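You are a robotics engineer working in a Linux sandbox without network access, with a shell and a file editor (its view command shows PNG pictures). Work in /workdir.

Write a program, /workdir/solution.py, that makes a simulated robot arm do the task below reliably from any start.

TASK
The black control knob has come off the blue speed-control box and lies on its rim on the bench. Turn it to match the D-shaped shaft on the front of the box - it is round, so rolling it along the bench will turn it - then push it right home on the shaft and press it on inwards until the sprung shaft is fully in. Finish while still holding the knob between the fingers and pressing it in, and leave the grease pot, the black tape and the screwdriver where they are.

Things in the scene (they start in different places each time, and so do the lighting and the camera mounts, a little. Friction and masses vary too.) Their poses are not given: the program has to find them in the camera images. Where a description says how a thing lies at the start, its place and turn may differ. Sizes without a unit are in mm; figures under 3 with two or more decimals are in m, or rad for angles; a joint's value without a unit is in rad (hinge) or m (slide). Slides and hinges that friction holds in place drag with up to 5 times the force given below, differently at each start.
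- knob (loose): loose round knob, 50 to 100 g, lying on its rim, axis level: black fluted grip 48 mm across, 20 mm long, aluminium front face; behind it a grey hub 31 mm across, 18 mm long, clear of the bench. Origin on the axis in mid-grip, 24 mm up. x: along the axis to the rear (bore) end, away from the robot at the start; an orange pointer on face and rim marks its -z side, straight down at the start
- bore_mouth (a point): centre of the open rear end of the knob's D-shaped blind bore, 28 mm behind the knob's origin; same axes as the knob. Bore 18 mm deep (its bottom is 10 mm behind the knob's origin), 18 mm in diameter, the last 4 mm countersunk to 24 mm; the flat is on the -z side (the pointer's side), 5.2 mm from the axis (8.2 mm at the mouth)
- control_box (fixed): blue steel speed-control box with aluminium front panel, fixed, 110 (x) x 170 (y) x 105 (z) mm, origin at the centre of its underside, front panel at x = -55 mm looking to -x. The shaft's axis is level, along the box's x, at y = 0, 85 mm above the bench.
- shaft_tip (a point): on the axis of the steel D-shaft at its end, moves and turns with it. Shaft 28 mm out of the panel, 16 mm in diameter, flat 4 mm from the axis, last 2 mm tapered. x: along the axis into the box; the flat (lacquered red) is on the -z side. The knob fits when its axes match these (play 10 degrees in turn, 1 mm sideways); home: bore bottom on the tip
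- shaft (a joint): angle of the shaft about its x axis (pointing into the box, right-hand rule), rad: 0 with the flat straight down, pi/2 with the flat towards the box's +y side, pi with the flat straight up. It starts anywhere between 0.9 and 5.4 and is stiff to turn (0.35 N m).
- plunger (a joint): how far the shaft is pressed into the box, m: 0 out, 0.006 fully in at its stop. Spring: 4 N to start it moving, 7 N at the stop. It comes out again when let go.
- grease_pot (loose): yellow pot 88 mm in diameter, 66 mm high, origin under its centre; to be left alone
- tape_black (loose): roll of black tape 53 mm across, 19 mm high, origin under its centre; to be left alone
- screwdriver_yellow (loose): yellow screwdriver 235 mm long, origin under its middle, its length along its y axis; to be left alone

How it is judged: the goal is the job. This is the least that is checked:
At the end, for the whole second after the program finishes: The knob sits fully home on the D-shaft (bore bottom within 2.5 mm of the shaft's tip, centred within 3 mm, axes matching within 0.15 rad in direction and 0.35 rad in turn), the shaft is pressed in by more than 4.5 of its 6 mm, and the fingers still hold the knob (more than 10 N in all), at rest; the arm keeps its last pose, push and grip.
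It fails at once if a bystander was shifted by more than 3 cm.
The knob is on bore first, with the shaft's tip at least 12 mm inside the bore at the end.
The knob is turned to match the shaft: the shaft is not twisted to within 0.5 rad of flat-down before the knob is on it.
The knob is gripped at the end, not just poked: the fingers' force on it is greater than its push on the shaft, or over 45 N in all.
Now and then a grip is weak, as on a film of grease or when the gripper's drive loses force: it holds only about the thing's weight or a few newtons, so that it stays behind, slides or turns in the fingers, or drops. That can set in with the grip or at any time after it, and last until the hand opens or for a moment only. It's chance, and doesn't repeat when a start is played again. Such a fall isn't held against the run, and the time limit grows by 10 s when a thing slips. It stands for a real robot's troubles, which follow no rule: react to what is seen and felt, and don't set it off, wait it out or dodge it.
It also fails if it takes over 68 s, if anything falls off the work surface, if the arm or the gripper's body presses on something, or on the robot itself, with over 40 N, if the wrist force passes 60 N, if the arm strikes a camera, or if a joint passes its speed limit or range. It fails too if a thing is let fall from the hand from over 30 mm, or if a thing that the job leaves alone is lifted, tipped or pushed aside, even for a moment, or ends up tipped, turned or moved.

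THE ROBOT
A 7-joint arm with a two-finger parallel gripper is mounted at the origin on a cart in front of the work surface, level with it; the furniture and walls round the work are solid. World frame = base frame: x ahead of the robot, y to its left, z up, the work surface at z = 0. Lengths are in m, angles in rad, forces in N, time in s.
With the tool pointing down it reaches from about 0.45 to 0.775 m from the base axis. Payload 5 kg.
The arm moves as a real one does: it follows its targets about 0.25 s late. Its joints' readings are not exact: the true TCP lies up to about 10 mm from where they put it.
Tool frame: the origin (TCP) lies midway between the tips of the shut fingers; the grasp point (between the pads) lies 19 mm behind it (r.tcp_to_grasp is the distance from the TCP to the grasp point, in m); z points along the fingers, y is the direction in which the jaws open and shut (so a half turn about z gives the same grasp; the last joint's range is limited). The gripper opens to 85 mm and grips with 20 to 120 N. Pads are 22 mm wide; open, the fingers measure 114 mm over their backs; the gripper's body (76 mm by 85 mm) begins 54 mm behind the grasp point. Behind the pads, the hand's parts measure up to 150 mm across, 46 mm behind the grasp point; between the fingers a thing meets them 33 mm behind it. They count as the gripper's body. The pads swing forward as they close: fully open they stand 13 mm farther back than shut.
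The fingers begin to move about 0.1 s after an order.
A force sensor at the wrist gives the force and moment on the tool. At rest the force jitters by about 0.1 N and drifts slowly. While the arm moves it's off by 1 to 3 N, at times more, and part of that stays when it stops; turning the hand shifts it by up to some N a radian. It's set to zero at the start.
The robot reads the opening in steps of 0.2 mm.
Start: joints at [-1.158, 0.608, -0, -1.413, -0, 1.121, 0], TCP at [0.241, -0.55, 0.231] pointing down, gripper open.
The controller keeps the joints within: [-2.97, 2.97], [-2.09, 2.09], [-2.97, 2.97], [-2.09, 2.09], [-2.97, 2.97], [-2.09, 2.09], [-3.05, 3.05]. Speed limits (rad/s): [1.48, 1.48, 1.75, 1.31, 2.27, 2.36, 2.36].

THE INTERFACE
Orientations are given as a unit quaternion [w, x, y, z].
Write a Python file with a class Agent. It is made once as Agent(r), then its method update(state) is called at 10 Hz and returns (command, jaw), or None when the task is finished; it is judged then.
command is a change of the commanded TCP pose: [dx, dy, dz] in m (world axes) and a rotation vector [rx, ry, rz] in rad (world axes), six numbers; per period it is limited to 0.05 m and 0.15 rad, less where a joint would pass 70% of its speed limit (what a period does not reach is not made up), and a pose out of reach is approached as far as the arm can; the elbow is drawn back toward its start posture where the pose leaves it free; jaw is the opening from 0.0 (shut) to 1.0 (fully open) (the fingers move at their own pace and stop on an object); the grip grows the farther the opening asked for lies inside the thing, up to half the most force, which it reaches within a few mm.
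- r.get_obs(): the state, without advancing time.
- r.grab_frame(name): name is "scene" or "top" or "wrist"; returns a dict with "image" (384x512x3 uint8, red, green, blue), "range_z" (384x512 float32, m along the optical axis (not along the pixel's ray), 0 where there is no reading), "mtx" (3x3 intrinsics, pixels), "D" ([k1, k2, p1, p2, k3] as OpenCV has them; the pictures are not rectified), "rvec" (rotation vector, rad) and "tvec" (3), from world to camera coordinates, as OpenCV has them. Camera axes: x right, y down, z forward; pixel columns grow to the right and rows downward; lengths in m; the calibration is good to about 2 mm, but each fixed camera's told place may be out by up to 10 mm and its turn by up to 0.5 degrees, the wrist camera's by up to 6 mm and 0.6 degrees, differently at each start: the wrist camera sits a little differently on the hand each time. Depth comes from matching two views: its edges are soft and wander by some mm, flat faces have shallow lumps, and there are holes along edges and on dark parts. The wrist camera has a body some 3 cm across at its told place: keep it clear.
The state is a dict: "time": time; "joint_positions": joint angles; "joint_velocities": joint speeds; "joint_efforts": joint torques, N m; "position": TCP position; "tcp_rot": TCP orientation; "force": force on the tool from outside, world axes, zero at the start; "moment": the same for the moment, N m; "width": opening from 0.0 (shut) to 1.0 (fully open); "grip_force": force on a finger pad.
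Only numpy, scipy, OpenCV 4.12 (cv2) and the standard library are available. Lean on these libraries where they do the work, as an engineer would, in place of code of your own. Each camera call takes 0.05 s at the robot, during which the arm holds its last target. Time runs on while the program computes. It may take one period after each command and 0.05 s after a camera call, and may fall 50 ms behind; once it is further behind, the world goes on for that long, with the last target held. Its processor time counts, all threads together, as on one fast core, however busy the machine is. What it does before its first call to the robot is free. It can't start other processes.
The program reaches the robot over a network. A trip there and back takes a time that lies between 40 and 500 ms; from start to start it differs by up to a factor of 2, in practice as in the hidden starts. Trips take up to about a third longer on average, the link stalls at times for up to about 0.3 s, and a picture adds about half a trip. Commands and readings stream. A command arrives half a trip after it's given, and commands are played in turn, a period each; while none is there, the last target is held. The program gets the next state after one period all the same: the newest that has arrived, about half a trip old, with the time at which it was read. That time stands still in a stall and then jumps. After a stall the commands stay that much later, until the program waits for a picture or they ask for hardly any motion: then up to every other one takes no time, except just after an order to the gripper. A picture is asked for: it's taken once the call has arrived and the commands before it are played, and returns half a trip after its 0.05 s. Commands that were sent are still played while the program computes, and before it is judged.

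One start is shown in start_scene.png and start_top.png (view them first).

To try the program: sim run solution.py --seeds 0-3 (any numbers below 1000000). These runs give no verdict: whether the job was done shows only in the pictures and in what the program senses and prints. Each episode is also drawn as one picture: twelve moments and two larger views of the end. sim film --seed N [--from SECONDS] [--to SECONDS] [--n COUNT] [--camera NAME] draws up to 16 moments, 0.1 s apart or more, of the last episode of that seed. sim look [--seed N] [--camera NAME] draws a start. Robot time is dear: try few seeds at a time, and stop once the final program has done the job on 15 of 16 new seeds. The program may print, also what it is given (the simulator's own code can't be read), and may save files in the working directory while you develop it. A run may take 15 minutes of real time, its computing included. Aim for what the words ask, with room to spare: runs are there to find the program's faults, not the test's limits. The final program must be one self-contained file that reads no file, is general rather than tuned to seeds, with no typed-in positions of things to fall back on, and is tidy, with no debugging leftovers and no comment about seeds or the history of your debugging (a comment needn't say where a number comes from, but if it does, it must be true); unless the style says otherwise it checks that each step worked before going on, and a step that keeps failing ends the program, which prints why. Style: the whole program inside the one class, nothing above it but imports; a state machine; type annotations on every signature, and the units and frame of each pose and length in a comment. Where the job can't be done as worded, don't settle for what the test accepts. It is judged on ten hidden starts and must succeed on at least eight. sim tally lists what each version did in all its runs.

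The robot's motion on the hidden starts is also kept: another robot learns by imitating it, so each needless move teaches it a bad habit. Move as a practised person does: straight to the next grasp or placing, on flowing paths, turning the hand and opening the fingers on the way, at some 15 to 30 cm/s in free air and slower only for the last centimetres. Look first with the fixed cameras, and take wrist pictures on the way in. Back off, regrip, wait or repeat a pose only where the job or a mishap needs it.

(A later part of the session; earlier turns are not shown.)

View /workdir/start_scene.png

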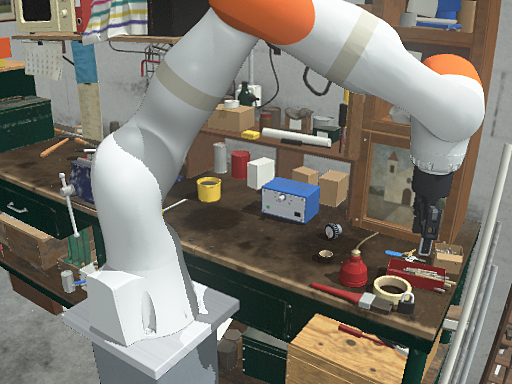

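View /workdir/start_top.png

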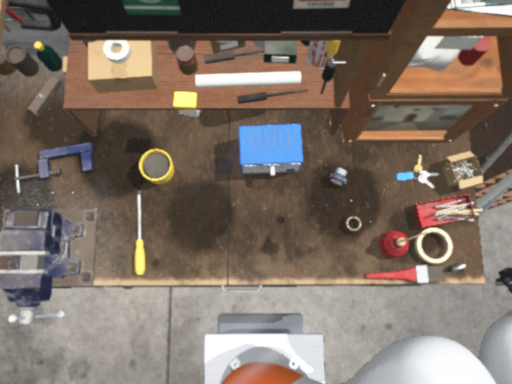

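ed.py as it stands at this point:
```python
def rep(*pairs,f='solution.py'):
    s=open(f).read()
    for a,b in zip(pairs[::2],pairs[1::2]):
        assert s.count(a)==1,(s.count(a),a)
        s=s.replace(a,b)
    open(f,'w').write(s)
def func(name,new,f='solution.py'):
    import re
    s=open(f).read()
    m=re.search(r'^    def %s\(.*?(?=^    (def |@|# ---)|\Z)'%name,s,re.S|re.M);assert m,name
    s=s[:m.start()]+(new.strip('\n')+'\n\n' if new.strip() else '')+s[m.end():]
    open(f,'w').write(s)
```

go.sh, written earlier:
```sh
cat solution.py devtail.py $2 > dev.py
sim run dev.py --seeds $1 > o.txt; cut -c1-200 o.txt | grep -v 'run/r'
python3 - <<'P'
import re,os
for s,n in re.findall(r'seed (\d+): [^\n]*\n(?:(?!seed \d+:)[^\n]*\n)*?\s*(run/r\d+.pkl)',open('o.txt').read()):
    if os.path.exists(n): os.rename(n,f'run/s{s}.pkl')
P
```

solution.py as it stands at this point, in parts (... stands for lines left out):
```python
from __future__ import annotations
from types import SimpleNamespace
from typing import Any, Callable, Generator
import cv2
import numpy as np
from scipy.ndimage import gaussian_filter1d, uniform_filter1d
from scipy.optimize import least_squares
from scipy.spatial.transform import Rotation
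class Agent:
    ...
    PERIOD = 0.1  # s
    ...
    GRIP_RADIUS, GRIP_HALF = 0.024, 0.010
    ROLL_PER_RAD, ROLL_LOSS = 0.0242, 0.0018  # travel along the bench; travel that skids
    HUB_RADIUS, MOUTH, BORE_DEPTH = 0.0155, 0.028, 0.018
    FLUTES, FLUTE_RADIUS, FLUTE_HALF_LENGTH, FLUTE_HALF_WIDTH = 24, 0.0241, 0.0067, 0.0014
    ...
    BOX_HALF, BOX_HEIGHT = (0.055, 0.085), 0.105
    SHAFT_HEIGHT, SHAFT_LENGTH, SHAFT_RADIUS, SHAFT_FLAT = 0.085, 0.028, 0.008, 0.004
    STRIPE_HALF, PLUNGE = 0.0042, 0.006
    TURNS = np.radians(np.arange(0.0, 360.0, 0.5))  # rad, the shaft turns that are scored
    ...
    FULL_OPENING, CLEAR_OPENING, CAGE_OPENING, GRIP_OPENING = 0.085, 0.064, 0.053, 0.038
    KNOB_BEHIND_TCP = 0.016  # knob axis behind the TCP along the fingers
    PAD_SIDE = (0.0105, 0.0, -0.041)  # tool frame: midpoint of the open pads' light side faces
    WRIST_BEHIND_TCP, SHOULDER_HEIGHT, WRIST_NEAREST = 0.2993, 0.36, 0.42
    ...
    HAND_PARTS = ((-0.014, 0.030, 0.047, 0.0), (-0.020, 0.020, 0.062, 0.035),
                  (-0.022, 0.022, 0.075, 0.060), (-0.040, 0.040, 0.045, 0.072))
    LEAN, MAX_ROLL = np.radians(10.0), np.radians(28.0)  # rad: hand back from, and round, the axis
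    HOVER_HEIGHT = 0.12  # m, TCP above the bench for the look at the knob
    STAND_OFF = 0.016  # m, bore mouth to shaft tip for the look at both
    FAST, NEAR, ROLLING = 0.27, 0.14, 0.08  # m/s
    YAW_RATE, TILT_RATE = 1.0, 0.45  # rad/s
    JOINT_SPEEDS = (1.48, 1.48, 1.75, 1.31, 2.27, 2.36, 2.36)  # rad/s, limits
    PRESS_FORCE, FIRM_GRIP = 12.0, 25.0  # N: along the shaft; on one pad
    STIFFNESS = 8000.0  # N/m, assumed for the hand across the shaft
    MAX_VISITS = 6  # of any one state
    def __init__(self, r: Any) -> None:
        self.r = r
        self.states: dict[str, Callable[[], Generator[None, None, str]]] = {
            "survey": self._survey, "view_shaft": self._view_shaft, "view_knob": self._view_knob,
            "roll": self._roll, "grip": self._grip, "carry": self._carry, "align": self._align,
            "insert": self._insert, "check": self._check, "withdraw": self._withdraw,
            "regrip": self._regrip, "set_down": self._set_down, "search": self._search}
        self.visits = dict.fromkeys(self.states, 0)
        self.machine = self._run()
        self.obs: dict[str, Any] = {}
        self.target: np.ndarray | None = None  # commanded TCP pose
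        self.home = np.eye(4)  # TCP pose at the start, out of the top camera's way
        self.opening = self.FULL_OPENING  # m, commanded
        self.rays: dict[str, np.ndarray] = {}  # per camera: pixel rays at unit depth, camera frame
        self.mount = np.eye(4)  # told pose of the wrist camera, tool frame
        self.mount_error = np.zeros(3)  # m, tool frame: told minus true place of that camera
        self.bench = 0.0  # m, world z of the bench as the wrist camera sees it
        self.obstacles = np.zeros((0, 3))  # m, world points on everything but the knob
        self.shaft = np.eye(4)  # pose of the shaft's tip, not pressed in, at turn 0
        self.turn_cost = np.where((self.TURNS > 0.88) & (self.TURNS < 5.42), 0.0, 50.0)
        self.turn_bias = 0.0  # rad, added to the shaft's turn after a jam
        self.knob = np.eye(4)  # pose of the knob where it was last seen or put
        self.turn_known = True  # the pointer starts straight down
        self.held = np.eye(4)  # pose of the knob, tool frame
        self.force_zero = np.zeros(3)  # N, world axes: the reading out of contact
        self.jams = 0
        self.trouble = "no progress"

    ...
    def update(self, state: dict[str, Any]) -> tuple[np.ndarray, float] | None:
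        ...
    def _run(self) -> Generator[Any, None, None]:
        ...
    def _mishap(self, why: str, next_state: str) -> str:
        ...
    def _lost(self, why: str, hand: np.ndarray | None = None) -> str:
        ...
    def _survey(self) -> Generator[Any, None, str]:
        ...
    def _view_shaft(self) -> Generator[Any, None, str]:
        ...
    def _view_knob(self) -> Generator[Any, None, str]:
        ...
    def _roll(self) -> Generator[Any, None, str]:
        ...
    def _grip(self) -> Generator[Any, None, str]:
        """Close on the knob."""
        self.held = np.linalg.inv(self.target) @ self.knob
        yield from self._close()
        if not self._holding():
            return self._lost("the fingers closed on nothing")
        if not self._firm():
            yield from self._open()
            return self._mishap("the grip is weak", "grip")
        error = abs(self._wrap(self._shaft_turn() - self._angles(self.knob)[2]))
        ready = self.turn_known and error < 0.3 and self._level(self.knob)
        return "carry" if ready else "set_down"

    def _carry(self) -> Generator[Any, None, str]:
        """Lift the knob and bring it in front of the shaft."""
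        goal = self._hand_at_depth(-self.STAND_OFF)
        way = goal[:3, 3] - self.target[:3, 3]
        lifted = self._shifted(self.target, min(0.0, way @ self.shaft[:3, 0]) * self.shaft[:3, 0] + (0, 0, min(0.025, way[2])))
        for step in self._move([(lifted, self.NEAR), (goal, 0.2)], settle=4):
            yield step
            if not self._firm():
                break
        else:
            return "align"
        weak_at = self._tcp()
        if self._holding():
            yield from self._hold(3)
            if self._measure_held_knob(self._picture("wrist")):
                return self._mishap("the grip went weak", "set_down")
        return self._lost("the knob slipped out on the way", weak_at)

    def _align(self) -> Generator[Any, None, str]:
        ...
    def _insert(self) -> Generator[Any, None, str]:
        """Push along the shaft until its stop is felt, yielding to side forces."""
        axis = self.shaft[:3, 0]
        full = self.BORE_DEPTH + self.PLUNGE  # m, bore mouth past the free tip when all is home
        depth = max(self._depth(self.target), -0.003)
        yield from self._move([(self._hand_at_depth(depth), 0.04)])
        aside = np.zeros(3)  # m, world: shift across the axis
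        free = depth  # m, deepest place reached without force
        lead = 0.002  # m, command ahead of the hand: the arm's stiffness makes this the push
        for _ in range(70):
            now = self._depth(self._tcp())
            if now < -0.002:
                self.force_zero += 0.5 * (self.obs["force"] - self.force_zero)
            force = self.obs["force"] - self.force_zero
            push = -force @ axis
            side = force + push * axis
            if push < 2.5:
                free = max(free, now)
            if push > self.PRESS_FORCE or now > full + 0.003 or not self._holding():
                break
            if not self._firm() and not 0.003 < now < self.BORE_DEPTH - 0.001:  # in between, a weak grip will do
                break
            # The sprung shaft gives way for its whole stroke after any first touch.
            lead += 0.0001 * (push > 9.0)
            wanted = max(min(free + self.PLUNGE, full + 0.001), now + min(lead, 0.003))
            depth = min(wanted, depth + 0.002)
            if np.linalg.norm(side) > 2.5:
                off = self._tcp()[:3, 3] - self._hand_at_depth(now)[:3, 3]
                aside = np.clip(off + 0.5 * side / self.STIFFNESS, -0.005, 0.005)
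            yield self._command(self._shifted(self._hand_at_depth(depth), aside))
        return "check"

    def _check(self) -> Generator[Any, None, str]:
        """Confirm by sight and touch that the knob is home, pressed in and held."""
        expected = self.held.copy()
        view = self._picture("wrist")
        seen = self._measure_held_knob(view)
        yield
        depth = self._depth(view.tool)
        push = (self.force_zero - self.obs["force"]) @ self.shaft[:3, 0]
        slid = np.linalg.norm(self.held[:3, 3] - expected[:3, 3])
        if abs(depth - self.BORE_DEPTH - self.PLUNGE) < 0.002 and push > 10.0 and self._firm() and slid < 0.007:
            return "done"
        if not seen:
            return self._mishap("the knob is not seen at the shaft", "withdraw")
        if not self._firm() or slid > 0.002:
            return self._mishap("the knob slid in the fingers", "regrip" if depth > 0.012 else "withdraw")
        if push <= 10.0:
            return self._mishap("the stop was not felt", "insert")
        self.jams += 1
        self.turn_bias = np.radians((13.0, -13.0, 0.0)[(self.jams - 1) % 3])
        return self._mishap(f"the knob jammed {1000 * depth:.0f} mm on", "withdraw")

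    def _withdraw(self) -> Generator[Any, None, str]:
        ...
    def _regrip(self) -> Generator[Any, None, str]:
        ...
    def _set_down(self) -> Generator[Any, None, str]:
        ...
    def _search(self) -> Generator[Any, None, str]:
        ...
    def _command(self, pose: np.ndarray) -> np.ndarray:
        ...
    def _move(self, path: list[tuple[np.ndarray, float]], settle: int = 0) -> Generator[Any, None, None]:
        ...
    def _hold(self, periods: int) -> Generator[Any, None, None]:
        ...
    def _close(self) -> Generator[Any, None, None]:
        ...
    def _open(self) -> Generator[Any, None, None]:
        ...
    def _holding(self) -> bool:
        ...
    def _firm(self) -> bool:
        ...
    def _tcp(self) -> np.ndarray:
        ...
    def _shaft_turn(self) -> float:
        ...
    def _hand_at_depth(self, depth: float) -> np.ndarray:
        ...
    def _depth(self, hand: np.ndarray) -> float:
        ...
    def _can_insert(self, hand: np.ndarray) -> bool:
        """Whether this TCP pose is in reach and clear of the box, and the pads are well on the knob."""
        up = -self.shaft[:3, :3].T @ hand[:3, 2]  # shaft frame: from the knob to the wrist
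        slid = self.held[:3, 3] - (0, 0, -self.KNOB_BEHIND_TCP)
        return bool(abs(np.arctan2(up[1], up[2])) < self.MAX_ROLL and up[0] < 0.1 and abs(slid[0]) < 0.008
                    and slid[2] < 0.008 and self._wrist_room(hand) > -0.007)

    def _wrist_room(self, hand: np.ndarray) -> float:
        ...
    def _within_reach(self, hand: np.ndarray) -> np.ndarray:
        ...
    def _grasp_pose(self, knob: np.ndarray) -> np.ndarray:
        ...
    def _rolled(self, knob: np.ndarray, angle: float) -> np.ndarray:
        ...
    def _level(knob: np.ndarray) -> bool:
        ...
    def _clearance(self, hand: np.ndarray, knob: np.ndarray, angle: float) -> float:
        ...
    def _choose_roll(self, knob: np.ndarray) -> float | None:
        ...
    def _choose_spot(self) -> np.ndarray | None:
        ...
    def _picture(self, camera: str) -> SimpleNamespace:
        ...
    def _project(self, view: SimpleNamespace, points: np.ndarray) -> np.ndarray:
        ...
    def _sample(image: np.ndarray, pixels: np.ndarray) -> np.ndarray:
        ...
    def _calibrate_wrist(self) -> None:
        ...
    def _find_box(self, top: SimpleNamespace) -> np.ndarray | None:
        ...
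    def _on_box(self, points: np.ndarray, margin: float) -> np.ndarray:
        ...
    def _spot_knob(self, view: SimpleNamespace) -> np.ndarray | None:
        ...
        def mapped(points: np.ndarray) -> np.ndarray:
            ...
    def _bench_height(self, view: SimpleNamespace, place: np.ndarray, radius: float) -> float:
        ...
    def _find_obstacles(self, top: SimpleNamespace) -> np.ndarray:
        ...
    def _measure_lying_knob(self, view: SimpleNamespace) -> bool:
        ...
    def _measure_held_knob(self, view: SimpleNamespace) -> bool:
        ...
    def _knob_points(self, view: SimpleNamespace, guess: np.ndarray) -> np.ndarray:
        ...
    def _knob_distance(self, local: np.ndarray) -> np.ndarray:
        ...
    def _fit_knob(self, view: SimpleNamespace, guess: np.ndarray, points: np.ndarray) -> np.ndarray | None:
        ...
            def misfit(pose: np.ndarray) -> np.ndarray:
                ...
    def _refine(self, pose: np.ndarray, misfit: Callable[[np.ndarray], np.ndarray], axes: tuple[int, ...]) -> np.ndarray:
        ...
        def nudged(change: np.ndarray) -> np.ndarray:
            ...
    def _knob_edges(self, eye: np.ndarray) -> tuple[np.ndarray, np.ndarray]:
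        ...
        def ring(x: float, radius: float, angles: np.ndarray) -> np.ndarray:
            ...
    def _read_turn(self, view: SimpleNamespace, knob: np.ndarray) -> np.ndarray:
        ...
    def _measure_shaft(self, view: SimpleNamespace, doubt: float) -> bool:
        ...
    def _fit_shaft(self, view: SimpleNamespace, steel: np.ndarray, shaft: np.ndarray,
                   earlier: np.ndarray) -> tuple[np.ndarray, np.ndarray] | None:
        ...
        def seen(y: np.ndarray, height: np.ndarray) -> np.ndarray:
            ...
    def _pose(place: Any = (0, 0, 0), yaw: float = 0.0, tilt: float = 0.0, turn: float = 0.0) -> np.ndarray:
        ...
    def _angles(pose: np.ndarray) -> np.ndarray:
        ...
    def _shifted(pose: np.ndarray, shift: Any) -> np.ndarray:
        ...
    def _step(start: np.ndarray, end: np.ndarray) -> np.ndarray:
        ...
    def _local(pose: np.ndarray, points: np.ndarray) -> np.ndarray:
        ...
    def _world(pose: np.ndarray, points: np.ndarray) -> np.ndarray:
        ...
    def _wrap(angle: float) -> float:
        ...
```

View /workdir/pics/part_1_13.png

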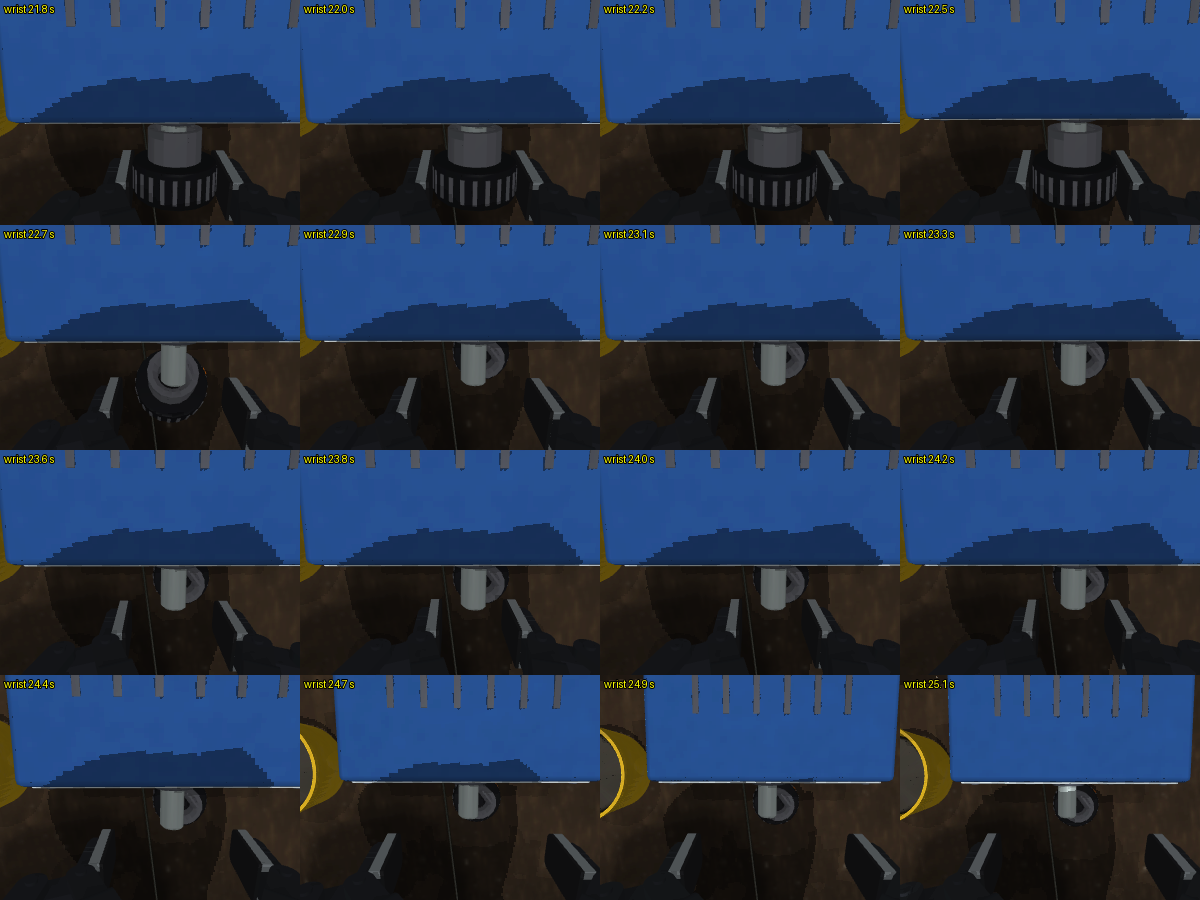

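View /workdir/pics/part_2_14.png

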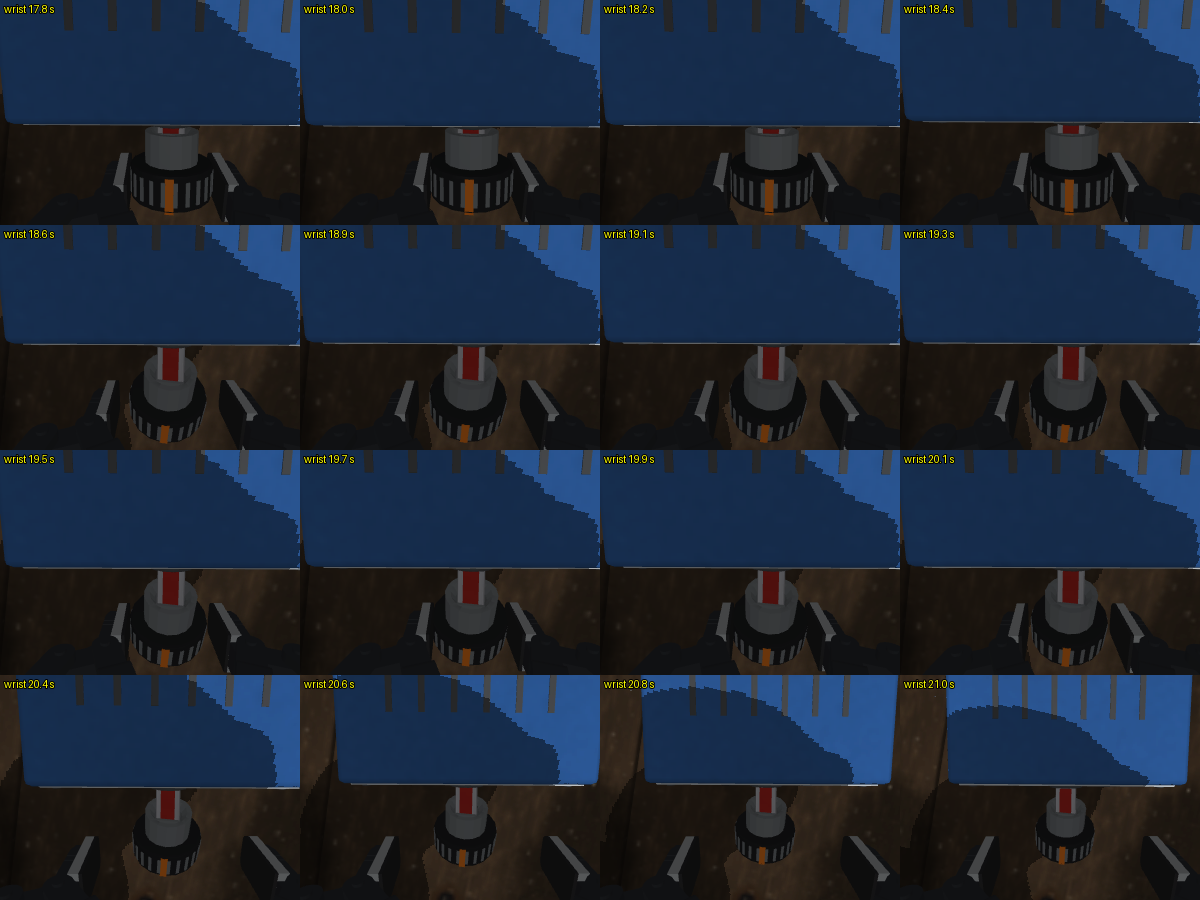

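```bash
cd /workdir; python3 - <<'E'
from ed import *
func('_regrip','')
rep('''            "regrip": self._regrip, "set_down"''','''            "set_down"''',
'''"regrip" if depth > 0.012 else "withdraw")''','''"withdraw")''',
'''            if push > self.PRESS_FORCE or now > full + 0.003 or not self._holding():
                break
            if not self._firm() and not 0.003 < now < self.BORE_DEPTH - 0.001:  # in between, a weak grip will do
                break
''','''            if push > self.PRESS_FORCE or now > full + 0.0025 or not self._firm():
                break
''',
'''abs(slid[0]) < 0.008
                    and slid[2] < 0.008 and''','''np.abs(slid).max() < 0.004
                    and''',
'''                return self._mishap("the grip went weak", "set_down")
''','''                sound = self._firm() and self._can_insert(self._hand_at_depth(-self.STAND_OFF))
                return self._mishap("the grip went weak", "carry" if sound else "set_down")
''')
E
sed -n 50,480p solution.py
```

```bash
cd /workdir; bash go.sh 13-15 f_weak.py
```

```text
    JOINT_SPEEDS = (1.48, 1.48, 1.75, 1.31, 2.27, 2.36, 2.36)  # rad/s, limits
    PRESS_FORCE, FIRM_GRIP = 12.0, 25.0  # N: along the shaft; on one pad
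    STIFFNESS = 8000.0  # N/m, assumed for the hand across the shaft
    MAX_VISITS = 6  # of any one state

    def __init__(self, r: Any) -> None:
        self.r = r
        self.states: dict[str, Callable[[], Generator[None, None, str]]] = {
            "survey": self._survey, "view_shaft": self._view_shaft, "view_knob": self._view_knob,
            "roll": self._roll, "grip": self._grip, "carry": self._carry, "align": self._align,
            "insert": self._insert, "check": self._check, "withdraw": self._withdraw,
            "set_down": self._set_down, "search": self._search}
        self.visits = dict.fromkeys(self.states, 0)
        self.machine = self._run()
        self.obs: dict[str, Any] = {}
        self.target: np.ndarray | None = None  # commanded TCP pose
        self.home = np.eye(4)  # TCP pose at the start, out of the top camera's way
        self.opening = self.FULL_OPENING  # m, commanded
        self.rays: dict[str, np.ndarray] = {}  # per camera: pixel rays at unit depth, camera frame
        self.mount = np.eye(4)  # told pose of the wrist camera, tool frame
        self.mount_error = np.zeros(3)  # m, tool frame: told minus true place of that camera
        self.bench = 0.0  # m, world z of the bench as the wrist camera sees it
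        self.obstacles = np.zeros((0, 3))  # m, world points on everything but the knob
        self.shaft = np.eye(4)  # pose of the shaft's tip, not pressed in, at turn 0
        self.turn_cost = np.where((self.TURNS > 0.88) & (self.TURNS < 5.42), 0.0, 50.0)
        self.turn_bias = 0.0  # rad, added to the shaft's turn after a jam
        self.knob = np.eye(4)  # pose of the knob where it was last seen or put
        self.turn_known = True  # the pointer starts straight down
        self.held = np.eye(4)  # pose of the knob, tool frame
        self.force_zero = np.zeros(3)  # N, world axes: the reading out of contact
        self.jams = 0
        self.trouble = "no progress"

    # ------------------------------------------------------------------ state machine

    def update(self, state: dict[str, Any]) -> tuple[np.ndarray, float] | None:
        self.obs = state
        if self.target is None:
            self.target = self.home = self._tcp()
        try:
            step = next(self.machine)
        except StopIteration:
            return None
        return (np.zeros(6) if step is None else step), self.opening / self.FULL_OPENING

    def _run(self) -> Generator[Any, None, None]:
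        name = "survey"
        while name in self.states:
            self.visits[name] += 1
            if self.visits[name] > self.MAX_VISITS:
                self.trouble = f"'{name}' keeps failing ({self.trouble})"
                break
            name = yield from self.states[name]()
        print("Done: the knob is home and pressed in." if name == "done" else f"Stopped: {self.trouble}.")

    def _mishap(self, why: str, next_state: str) -> str:
        self.trouble = why
        print(f"{self.obs['time']:.1f} s: {why} -> {next_state}")
        return next_state

    def _lost(self, why: str, hand: np.ndarray | None = None) -> str:
        """Expect the knob below where the TCP (now, or at pose `hand`) lost it."""
        place = ((self._tcp() if hand is None else hand) @ (0, 0, -self.KNOB_BEHIND_TCP, 1))[:2]  # m, world x, y
        if np.linalg.norm(place - self.knob[:2, 3]) > 0.012:
            self.knob = self._pose((*place, self.bench + self.GRIP_RADIUS), self._angles(self.target)[0])
            self.turn_known = False
        return self._mishap(why, "view_knob")

    def _survey(self) -> Generator[Any, None, str]:
        """Find the box, the knob and the clutter from above; calibrate the wrist camera on the pads."""
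        top = self._picture("top")
        shaft = self._find_box(top)
        if shaft is None:
            yield
            return self._mishap("the box is not in the top picture", "survey")
        self.shaft = shaft
        knob = self._spot_knob(top)
        if knob is None:
            yield
            return self._mishap("the knob is not in the top picture", "survey")
        self.knob = knob
        self.obstacles = self._find_obstacles(top)
        self._calibrate_wrist()
        return "view_shaft"

    def _view_shaft(self) -> Generator[Any, None, str]:
        """Look at the shaft from above and from the side the hand comes from, to read its turn."""
        side = np.radians(50.0)
        eye = (0.020, -0.24 * np.sin(side), 0.24 * np.cos(side))  # m, shaft frame
        hand = self.shaft @ self._pose(eye, turn=np.radians(30.0)) @ self._pose(tilt=-self.LEAN, turn=np.pi)
        yield from self._move([(hand @ self._pose(-self.mount[:3, 3]), self.FAST)], settle=2)
        before = self.shaft[:3, 3].copy()
        if not self._measure_shaft(self._picture("wrist"), 0.025):
            return self._mishap("the shaft is not in the wrist picture", "view_shaft")
        shift = self.shaft[:3, 3] - before  # m, world: from the top camera's picture to the wrist camera's
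        self.knob[:3, 3] += shift
        self.bench += shift[2]
        self.obstacles[:, :2] += shift[:2]
        return "view_knob"

    def _view_knob(self) -> Generator[Any, None, str]:
        """Stop with the hand open above the knob and measure it."""
        self.opening = self.FULL_OPENING
        hover = self._grasp_pose(self.knob)
        hover[2, 3] = self.bench + self.HOVER_HEIGHT
        path = [(self._within_reach(hover), self.FAST)]
        rise = hover[2, 3] - self.target[2, 3]
        if rise > 0.035:
            path.insert(0, (self._shifted(self.target, (0, 0, rise - 0.01)), self.NEAR))
        yield from self._move(path, settle=2)
        view = self._picture("wrist")
        if not self._measure_lying_knob(view):
            knob = self._spot_knob(view)
            if knob is None:
                return self._mishap("the knob is not under the hand", "search")
            self.knob, self.turn_known = knob, False
            return self._mishap("the knob is not where it was expected", "view_knob")
        if abs(self.knob[2, 0]) > 0.6:
            return self._mishap("the knob stands on end, where it cannot be rolled", "failed")
        if self._clearance(self._grasp_pose(self.knob), self.knob, 0.0) < -0.006:
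            return self._mishap("the hand has no room to get at the knob", "failed")
        return "roll"

    def _roll(self) -> Generator[Any, None, str]:
        """Straddle the knob and walk it along the bench until its turn matches the shaft's."""
        angle = self._choose_roll(self.knob) if self._level(self.knob) else None
        start = self._grasp_pose(self.knob)
        path = [(start, self.NEAR)]
        if self.target[2, 3] > start[2, 3] + 0.06:
            path.insert(0, (self._shifted(start, (0, 0, 0.055)), self.FAST))
        if angle is not None:
            rolled = self._rolled(self.knob, angle)
            path.append((self._shifted(start, rolled[:3, 3] - self.knob[:3, 3]), self.ROLLING))
            self.knob = rolled
        self.opening = self.CLEAR_OPENING
        for step in self._move(path, settle=3):
            if angle is not None and self.target[2, 3] < start[2, 3] + 0.008:
                self.opening = self.CAGE_OPENING
            yield step
            if self.obs["force"][2] > 15.0:
                return self._mishap("the hand came down on something", "view_knob")
        if self.turn_known or angle is None:
            return "grip"
        return "roll" if self._measure_lying_knob(self._picture("wrist")) else self._lost("the knob got away")

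    def _grip(self) -> Generator[Any, None, str]:
        """Close on the knob."""
        self.held = np.linalg.inv(self.target) @ self.knob
        yield from self._close()
        if not self._holding():
            return self._lost("the fingers closed on nothing")
        if not self._firm():
            yield from self._open()
            return self._mishap("the grip is weak", "grip")
        error = abs(self._wrap(self._shaft_turn() - self._angles(self.knob)[2]))
        ready = self.turn_known and error < 0.3 and self._level(self.knob)
        return "carry" if ready else "set_down"

    def _carry(self) -> Generator[Any, None, str]:
        """Lift the knob and bring it in front of the shaft."""
        goal = self._hand_at_depth(-self.STAND_OFF)
        way = goal[:3, 3] - self.target[:3, 3]
        lifted = self._shifted(self.target, min(0.0, way @ self.shaft[:3, 0]) * self.shaft[:3, 0] + (0, 0, min(0.025, way[2])))
        for step in self._move([(lifted, self.NEAR), (goal, 0.2)], settle=4):
            yield step
            if not self._firm():
                break
        else:
            return "align"
        weak_at = self._tcp()
        if self._holding():
            yield from self._hold(3)
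            if self._measure_held_knob(self._picture("wrist")):
                sound = self._firm() and self._can_insert(self._hand_at_depth(-self.STAND_OFF))
                return self._mishap("the grip went weak", "carry" if sound else "set_down")
        return self._lost("the knob slipped out on the way", weak_at)

    def _align(self) -> Generator[Any, None, str]:
        """Measure the held knob and the shaft in one picture, and line them up."""
        for _ in range(3):
            view = self._picture("wrist")
            if np.linalg.norm(self.obs["position"] - self.target[:3, 3]) > 0.0015:
                yield from self._hold(2)
                self.target = self._tcp()
            if not self._measure_held_knob(view):
                yield from self._hold(3)
                return self._mishap("the knob is not seen", "align") if self._firm() else self._lost("the knob fell")
            if not self._measure_shaft(view, 0.008):
                return self._mishap("the shaft is not in the wrist picture", "align")
            goal = self._hand_at_depth(-self.STAND_OFF)
            if not (self.turn_known and self._firm() and self._can_insert(goal)):
                return self._mishap("the knob sits badly in the fingers", "set_down")
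            if np.linalg.norm(self._step(self.target, goal)[3:]) < np.radians(7.0):
                break
            yield from self._move([(goal, self.NEAR)], settle=3)
        self.force_zero = self.obs["force"].copy()
        return "insert"

    def _insert(self) -> Generator[Any, None, str]:
        """Push along the shaft until its stop is felt, yielding to side forces."""
        axis = self.shaft[:3, 0]
        full = self.BORE_DEPTH + self.PLUNGE  # m, bore mouth past the free tip when all is home
        depth = max(self._depth(self.target), -0.003)
        yield from self._move([(self._hand_at_depth(depth), 0.04)])
        aside = np.zeros(3)  # m, world: shift across the axis
        free = depth  # m, deepest place reached without force
        lead = 0.002  # m, command ahead of the hand: the arm's stiffness makes this the push
        for _ in range(70):
            now = self._depth(self._tcp())
            if now < -0.002:
                self.force_zero += 0.5 * (self.obs["force"] - self.force_zero)
            force = self.obs["force"] - self.force_zero
            push = -force @ axis
            side = force + push * axis
            if push < 2.5:
                free = max(free, now)
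            if push > self.PRESS_FORCE or now > full + 0.0025 or not self._firm():
                break
            # The sprung shaft gives way for its whole stroke after any first touch.
            lead += 0.0001 * (push > 9.0)
            wanted = max(min(free + self.PLUNGE, full + 0.001), now + min(lead, 0.003))
            depth = min(wanted, depth + 0.002)
            if np.linalg.norm(side) > 2.5:
                off = self._tcp()[:3, 3] - self._hand_at_depth(now)[:3, 3]
                aside = np.clip(off + 0.5 * side / self.STIFFNESS, -0.005, 0.005)
            yield self._command(self._shifted(self._hand_at_depth(depth), aside))
        return "check"

    def _check(self) -> Generator[Any, None, str]:
        """Confirm by sight and touch that the knob is home, pressed in and held."""
        expected = self.held.copy()
        view = self._picture("wrist")
        seen = self._measure_held_knob(view)
        yield
        depth = self._depth(view.tool)
        push = (self.force_zero - self.obs["force"]) @ self.shaft[:3, 0]
        slid = np.linalg.norm(self.held[:3, 3] - expected[:3, 3])
        if abs(depth - self.BORE_DEPTH - self.PLUNGE) < 0.002 and push > 10.0 and self._firm() and slid < 0.007:
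            return "done"
        if not seen:
            return self._mishap("the knob is not seen at the shaft", "withdraw")
        if not self._firm() or slid > 0.002:
            return self._mishap("the knob slid in the fingers", "withdraw")
        if push <= 10.0:
            return self._mishap("the stop was not felt", "insert")
        self.jams += 1
        self.turn_bias = np.radians((13.0, -13.0, 0.0)[(self.jams - 1) % 3])
        return self._mishap(f"the knob jammed {1000 * depth:.0f} mm on", "withdraw")

    def _withdraw(self) -> Generator[Any, None, str]:
        """Back straight off the shaft for another try."""
        back = -self.STAND_OFF - self._depth(self.target)
        yield from self._move([(self._shifted(self.target, back * self.shaft[:3, 0]), 0.05)], settle=3)
        self.turn_cost *= 0.2  # a jam may have twisted the shaft
        if self.jams == 3:
            self.jams, self.turn_known = 0, False
            return self._mishap("the knob's turn is in doubt", "set_down")
        return "align"

    def _set_down(self) -> Generator[Any, None, str]:
        """Put the knob down on its rim where there is room to roll it."""
        self.turn_bias = 0.0
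        goal = self._choose_spot()
        if goal is None:
            return self._mishap("there is no room to roll the knob", "failed")
        path = [(self._shifted(goal, (0, 0, 0.02)), self.NEAR), (self._shifted(goal, (0, 0, 0.0015)), 0.05)]
        if self.target[2, 3] < goal[2, 3] + 0.015:
            path.insert(0, (self._shifted(self.target, (0, 0, 0.02)), self.NEAR))
        for step in self._move(path, settle=3):
            yield step
            if not self._holding():
                return self._lost("the knob slipped out on the way")
        self.knob = self.target @ self.held
        yield from self._open()
        return "roll" if self._measure_lying_knob(self._picture("wrist")) else self._lost("the knob got away")

    def _search(self) -> Generator[Any, None, str]:
        """Make way for the top camera and look for a lost knob on the whole bench."""
        yield from self._move([(self._shifted(self.target, (0, 0, 0.04)), self.FAST), (self.home, self.FAST)])
        knob = self._spot_knob(self._picture("top"))
        if knob is None:
            return self._mishap("the knob is nowhere to be seen", "failed")
        self.knob, self.turn_known = knob, False
        return "view_knob"

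    # ------------------------------------------------------------------ motion

    def _command(self, pose: np.ndarray) -> np.ndarray:
        """Make `pose` the commanded TCP pose and return the change."""
        step = self._step(self.target, pose)
        self.target = pose
        return step

    def _move(self, path: list[tuple[np.ndarray, float]], settle: int = 0) -> Generator[Any, None, None]:
        """Flow through (TCP pose, speed in m/s) waypoints, then allow `settle` periods for the arm's lag."""
        start = self.target
        knots, times = [np.zeros(6)], [0.0]
        for pose, speed in path:
            knots.append(self._step(start, pose))
            leg = knots[-1] - knots[-2]
            wrist = leg[:3] - self.WRIST_BEHIND_TCP * np.cross(leg[3:], pose[:3, 2])
            times.append(times[-1] + max(np.linalg.norm(leg[:3]) / speed, np.linalg.norm(wrist) / self.FAST,
                                         np.linalg.norm(leg[3:5]) / self.TILT_RATE, abs(leg[5]) / self.YAW_RATE, 1e-3))
        blend = 5 if times[-1] > 0.8 else 3  # periods over which speed changes are spread
        clock = self.PERIOD * np.arange(1 - blend // 2, np.ceil(times[-1] / self.PERIOD) + blend // 2 + 1)
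        track = np.column_stack([np.interp(clock, times, column) for column in np.array(knots).T])
        capped = False
        for offset in uniform_filter1d(track, blend, axis=0, mode="nearest"):
            pose = self._shifted(start, offset[:3])
            pose[:3, :3] = Rotation.from_rotvec(offset[3:]).as_matrix() @ start[:3, :3]
            yield self._command(pose)
            capped |= np.max(np.abs(self.obs["joint_velocities"]) / self.JOINT_SPEEDS) > 0.55
        yield from self._hold(settle)
        if capped and settle:  # the controller may have dropped part of the motion
            yield from self._hold(5)
            self.target = self._tcp()

    def _hold(self, periods: int) -> Generator[Any, None, None]:
        for _ in range(periods):
            yield

    def _close(self) -> Generator[Any, None, None]:
        """Grip, rising by as much as the pads swing forward."""
        self.opening = self.GRIP_OPENING
        yield self._command(self._shifted(self.target, -0.0007 * self.target[:3, 2]))
        for _ in range(13):
            if self._firm() or not self._holding():
                break
            yield

    def _open(self) -> Generator[Any, None, None]:
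        self.opening = self.CLEAR_OPENING
        for _ in range(15):
            yield
            if self.obs["width"] * self.FULL_OPENING > self.CLEAR_OPENING - 0.004:
                break

    def _holding(self) -> bool:
        return self.obs["width"] * self.FULL_OPENING > self.GRIP_OPENING + 0.003

    def _firm(self) -> bool:
        return self._holding() and self.obs["grip_force"] > self.FIRM_GRIP

    def _tcp(self) -> np.ndarray:
        pose = self._shifted(np.eye(4), self.obs["position"])
        pose[:3, :3] = Rotation.from_quat(np.roll(self.obs["tcp_rot"], -1)).as_matrix()
        return pose

    # ------------------------------------------------------------------ planning

    def _shaft_turn(self) -> float:
        """Mean turn of the shaft given all pictures so far."""
        weights = np.exp(-0.5 * (self.turn_cost - self.turn_cost.min()))
        near = np.abs(self.TURNS - self.TURNS[np.argmax(weights)]) < 0.9
        return float(np.average(self.TURNS, weights=weights * near))

    def _hand_at_depth(self, depth: float) -> np.ndarray:
        """TCP pose that has the held knob match the shaft, its mouth `depth` (m) past the free tip."""
        knob = self.shaft @ self._pose((depth - self.MOUTH, 0, 0), turn=self._shaft_turn() + self.turn_bias)
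        return knob @ np.linalg.inv(self.held)

    def _depth(self, hand: np.ndarray) -> float:
        """How far (m) the held knob's mouth is past the free tip with the TCP at `hand`."""
        return float(self._local(self.shaft, (hand @ self.held @ (self.MOUTH, 0, 0, 1))[:3])[0])

    def _can_insert(self, hand: np.ndarray) -> bool:
        """Whether this TCP pose is in reach and clear of the box, and the pads are well on the knob."""
        up = -self.shaft[:3, :3].T @ hand[:3, 2]  # shaft frame: from the knob to the wrist
        slid = self.held[:3, 3] - (0, 0, -self.KNOB_BEHIND_TCP)
        return bool(abs(np.arctan2(up[1], up[2])) < self.MAX_ROLL and up[0] < 0.1 and np.abs(slid).max() < 0.004
                    and self._wrist_room(hand) > -0.007)

    def _wrist_room(self, hand: np.ndarray) -> float:
        """How far (m) the wrist is outside the sphere round the shoulder that the elbow cannot fold into."""
        wrist = hand[:3, 3] - self.WRIST_BEHIND_TCP * hand[:3, 2]
        return float(np.linalg.norm(wrist - (0, 0, self.SHOULDER_HEIGHT)) - self.WRIST_NEAREST)

    def _within_reach(self, hand: np.ndarray) -> np.ndarray:
        outward = hand[:3, 3] * (1, 1, 0) / np.linalg.norm(hand[:2, 3])
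        return self._shifted(hand, max(0.0, -self._wrist_room(hand)) * outward)

    def _grasp_pose(self, knob: np.ndarray) -> np.ndarray:
        """TCP pose astride a lying knob, leaning back as the arm allows, and farther to clear the box."""
        yaw, tilt, _ = self._angles(knob)
        lying = self._pose(knob[:3, 3], yaw)
        reach_in = self._pose((0, 0, self.KNOB_BEHIND_TCP))
        if not self._level(knob):  # tipped onto its hub: lean forwards now, to right it by leaning back
            return lying @ self._pose(tilt=0.25 * tilt, turn=np.pi) @ reach_in
        ahead = self.shaft @ self._pose((-self.MOUTH - self.STAND_OFF, 0, 0))
        grasps = [self._pose(tilt=-share * self.LEAN, turn=np.pi) @ reach_in for share in (1, 0.75, 0.5, 0.25, 0, 1.5, 2, 2.5)]
        hands = [lying @ grasp for grasp in grasps
                 if min(self._wrist_room(lying @ grasp) - 0.006, self._wrist_room(ahead @ grasp)) > 0.0]
        if not hands:
            return lying @ self._pose(turn=np.pi) @ reach_in
        if self._clearance(hands[0], knob, 0.0) > 0.004:
            return hands[0]
        return max(hands, key=lambda hand: min(self._clearance(hand, knob, 0.0), 0.004))

    def _rolled(self, knob: np.ndarray, angle: float) -> np.ndarray:
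        """Pose of a lying knob after it has rolled by `angle` about its own x."""
        travel = angle * self.ROLL_PER_RAD + np.clip(0.01 * angle, -self.ROLL_LOSS, self.ROLL_LOSS)
        return self._shifted(knob @ self._pose(turn=angle), travel * np.cross(knob[:3, 0], (0, 0, 1)))

    @staticmethod
    def _level(knob: np.ndarray) -> bool:
        return bool(abs(knob[2, 0]) < 0.15)

    def _clearance(self, hand: np.ndarray, knob: np.ndarray, angle: float) -> float:
        """Least room (m) between the clutter and the hand while it rolls the knob by `angle` from TCP pose `hand`."""
        travel = self._rolled(knob, angle)[:3, 3] - knob[:3, 3]
        if angle and min(self._wrist_room(self._shifted(hand, share * travel)) for share in (0.5, 1.0)) < -0.006:
            return -1.0
        middle = self._pose(knob[:3, 3] + travel / 2, self._angles(knob)[0])
        near = self.obstacles[np.abs(self.obstacles[:, :2] - middle[:2, 3]).max(axis=1) < 0.16]
        x, y, _ = self._local(middle, near).T
        lean = hand[:3, 2] @ middle[:3, 0]
        room = 1.0
        for back, front, half_width, lowest in self.HAND_PARTS:
            along = x + lean * max(0.0, lowest - self.GRIP_RADIUS)
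            gaps = np.maximum.reduce([back - along, along - front, np.abs(y) - half_width - np.linalg.norm(travel) / 2])
            room = np.min(gaps, initial=room, where=near[:, 2] > lowest)
        return float(room)

    def _choose_roll(self, knob: np.ndarray) -> float | None:
        """The shortest roll with a free lane that matches the shaft, or that may show a hidden pointer."""
        angle = self._wrap(self._shaft_turn() - self._angles(knob)[2])
        hand = self._grasp_pose(knob)
        options = (angle, angle - np.copysign(2 * np.pi, angle)) if self.turn_known else (2.2, -2.2)
        return next((a for a in options if abs(a) < 4.2 and self._clearance(hand, knob, a) > 0.008), None)

    def _choose_spot(self) -> np.ndarray | None:
```

```text
seed 13: ran (25.83 s, 0.15 s of it while the program computed)
  peaks (forces smoothed over 0.04 s; joint_speed as a share of its limit): {'wrist_N': 21.25, 'joint_speed': 0.69}
  printed:
      3.8 shaft True [587.4  76.9  89.4] yaw -6.1 turn 287.6 own 287.5 c 2.7 w 15.52 st 5.00 face 230
      6.5 lying True [453.1 170.6  28.9] [-8.9 -1.5 -0. ] True bench 5.1
      8.3 roll -> grip F [ 0.1 -1.1 -0.4] grip 0 w 53.1 
      8.7 grip -> carry F [-0.9 -4.   5.7] grip 60 w 46.0 
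     10.6 carry -> align F [ 0.2 -1.7 -0.5] grip 61 w 46.0 
     10.8 held True [ -1.7  -0.  -16. ] [ -6.3   0.  -70.3] prior -72.5 True mouth [-18.3   0.6  -0.4]
     10.8 shaft True [587.2  81.6  92.5] yaw -6.8 turn 287.8 own 63.0 c 0.0 w 14.62 st 0.00 face 176
     13.2 insert -> check F [-0.1  0.2  0.3] grip 6 w 47.4 depth 12.7
     13.5 held True [ -1.7  -0.1 -16.3] [ -6.9  -0.2 -72.1] prior -72.2 True mouth [14.9  0.1  0.4]
    13.5 s: the knob slid in the fingers -> withdraw
     15.1 held True [ -1.7  -0.  -16.4] [ -6.9   0.  -72.2] prior -72.1 True mouth [-15.3   0.1   0.4]
     15.1 shaft True [587.2  81.9  92.5] yaw -7.1 turn 287.5 own 57.5 c 0.0 w 14.76 st 0.00 face 172
    15.1 s: the knob sits badly in the fingers -> set_down
     17.1 lying True [536.8  88.3  30. ] [ -7.   -1.6 -70.3] True bench 6.5
     17.6 roll -> grip F [ 0.2 -1.5  0.2] grip 0 w 53.1 
     18.1 grip -> carry F [-0.8 -2.3  4.8] grip 61 w 46.0 
     19.1 carry -> align F [ 0.7 -1.8 -0.3] grip 61 w 46.0 
     19.4 held True [ -0.1  -0.  -15.4] [ -7.2  -0.1 -71.8] prior -72.5 True mouth [-16.2   0.1  -1.8]
     19.4 shaft True [587.2  81.8  92.4] yaw -7.3 turn 287.3 own 60.5 c 0.0 w 14.66 st 0.00 face 174
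     24.0 insert -> check F [-14.4   1.4   6.4] grip 62 w 46.0 depth 24.4
     24.3 held True [ -0.3   0.  -15.5] [ -7.4   0.2 -72.8] prior -72.7 True mouth [24.3  0.  -0.3]
    Done: the knob is home and pressed in.
seed 14: ran (24.94 s, 0.17 s of it while the program computed)
  peaks (forces smoothed over 0.04 s; joint_speed as a share of its limit): {'wrist_N': 23.83, 'joint_speed': 0.45}
  printed:
      3.4 shaft True [585.1 -46.6  90.4] yaw 11.2 turn 173.5 own 173.5 c 0.7 w 15.18 st 4.25 face 228
      5.8 lying True [525.1 124.9  29.4] [31.5 -1.8 -0.7] True bench 5.1
      8.3 roll -> grip F [ 0.6  0.6 -0. ] grip 0 w 53.1 
      8.6 grip -> carry F [-3.7 -2.4 23.3] grip 51 w 46.3 
     10.9 carry -> align F [ 0.8  0.1 -1.3] grip 61 w 46.0 
     11.1 held True [ -0.   -0.2 -15.8] [ 11.4   0.4 177.3] prior 173.5 True mouth [-16.    1.3  -0.5]
     11.1 shaft True [586.2 -43.9  92.4] yaw 10.5 turn 172.5 own 172.0 c 0.8 w 16.11 st 9.05 face 175
     13.2 insert -> check F [-0.6  0.4 -0.3] grip 6 w 47.4 depth 12.4
     13.5 held True [ -0.1  -0.3 -16.2] [ 10.4   0.2 172.7] prior 172.5 True mouth [14.   0.1  0.1]
    13.6 s: the knob slid in the fingers -> withdraw
     15.0 held True [ -0.1  -0.2 -16.2] [ 10.4   0.3 172.5] prior 172.7 True mouth [-15.3  -0.    0.2]
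     15.0 shaft True [586.3 -43.2  92.4] yaw 10.1 turn 171.7 own 171.5 c 0.8 w 16.06 st 9.10 face 170
    15.0 s: the knob sits badly in the fingers -> set_down
     16.9 lying True [536.5 -51.9  29.9] [ 10.   -1.4 177.5] True bench 6.2
     17.5 roll -> grip F [0.7 0.  0.6] grip 0 w 53.1 
     17.8 grip -> carry F [-4.9  0.1 22.6] grip 51 w 46.3 
     18.8 carry -> align F [ 0.7  0.7 -0.7] grip 61 w 46.0 
     19.1 held True [ -0.   -0.1 -15.4] [ 10.1  -0.  169.8] prior 171.7 True mouth [-16.1   0.2  -1.9]
     19.1 shaft True [586.1 -43.8  92.4] yaw 10.1 turn 171.6 own 171.5 c 0.8 w 16.01 st 9.10 face 174
     23.2 insert -> check F [-12.9  -2.8   6.2] grip 62 w 46.0 depth 24.5
     23.4 held True [ -0.2   0.  -15.5] [ 10.4   0.  171.4] prior 171.6 True mouth [24.4  0.1 -0.2]
    Done: the knob is home and pressed in.
seed 15: ran (23.98 s)
  peaks (forces smoothed over 0.04 s; joint_speed as a share of its limit): {'wrist_N': 24.12, 'joint_speed': 0.4}
  printed:
      3.4 shaft True [578.7  77.8  91.1] yaw -12.8 turn 170.9 own 171.0 c 2.3 w 14.87 st 2.95 face 232
      5.4 lying True [ 527.  -127.5   31.1] [-3.5 -0.4 -0.2] True bench 7.5
      7.7 roll -> grip F [-1.5 -0.2 -0.2] grip 0 w 53.1 
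      8.2 grip -> carry F [-3.1  1.4  5.2] grip 60 w 46.0 
     10.9 carry -> align F [-1.2  0.5 -0.8] grip 61 w 46.0 
     11.3 held True [  0.6  -0.1 -14.9] [-12.8   0.2 167. ] prior 170.9 True mouth [-15.2  -0.6  -1.2]
     11.3 shaft True [579.3  83.6  92.4] yaw -13.0 turn 170.8 own 170.5 c 0.4 w 16.16 st 8.35 face 180
     13.3 insert -> check F [0.3 0.  0.1] grip 6 w 47.4 depth 12.7
     13.4 held True [  0.6  -0.1 -15.2] [-13.1   0.  170.8] prior 170.8 True mouth [14.  -0.   0.2]
    13.6 s: the knob slid in the fingers -> withdraw
     14.9 held True [  0.7  -0.1 -15.4] [-13.2   0.1 171. ] prior 170.8 True mouth [-15.2   0.    0.3]
     14.9 shaft True [579.2  83.3  92.6] yaw -13.1 turn 170.9 own 171.0 c 0.7 w 16.21 st 8.30 face 181
    14.9 s: the knob sits badly in the fingers -> set_down
     16.6 lying True [530.4  94.8  30.3] [-13.1  -0.2 167.2] True bench 6.7
     17.2 roll -> grip F [-1.4 -0.1 -0.1] grip 0 w 53.1 
     17.5 grip -> carry F [-4.  -0.2  9. ] grip 60 w 46.0 
     18.5 carry -> align F [-1.  -0.3 -0.7] grip 61 w 46.0 
     18.7 held True [ -0.   -0.1 -15.3] [-13.3   0.1 169.8] prior 170.9 True mouth [-16.    0.   -2.1]
     18.7 shaft True [579.2  83.5  92.4] yaw -13.0 turn 170.4 own 169.5 c 0.1 w 16.06 st 8.45 face 178
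     22.3 insert -> check F [-13.5   3.1   6.5] grip 62 w 46.0 depth 24.9
     22.5 held True [ -0.5   0.  -15.5] [-12.9   1.1 169.8] prior 170.3 True mouth [24.5 -0.2 -0.6]
    Done: the knob is home and pressed in.
seed 13 drawn, picture: /workdir/pics/film_43_13.png
seed 14 drawn, picture: /workdir/pics/film_43_14.png
seed 15 drawn, picture: /workdir/pics/film_43_15.png
3 run
```

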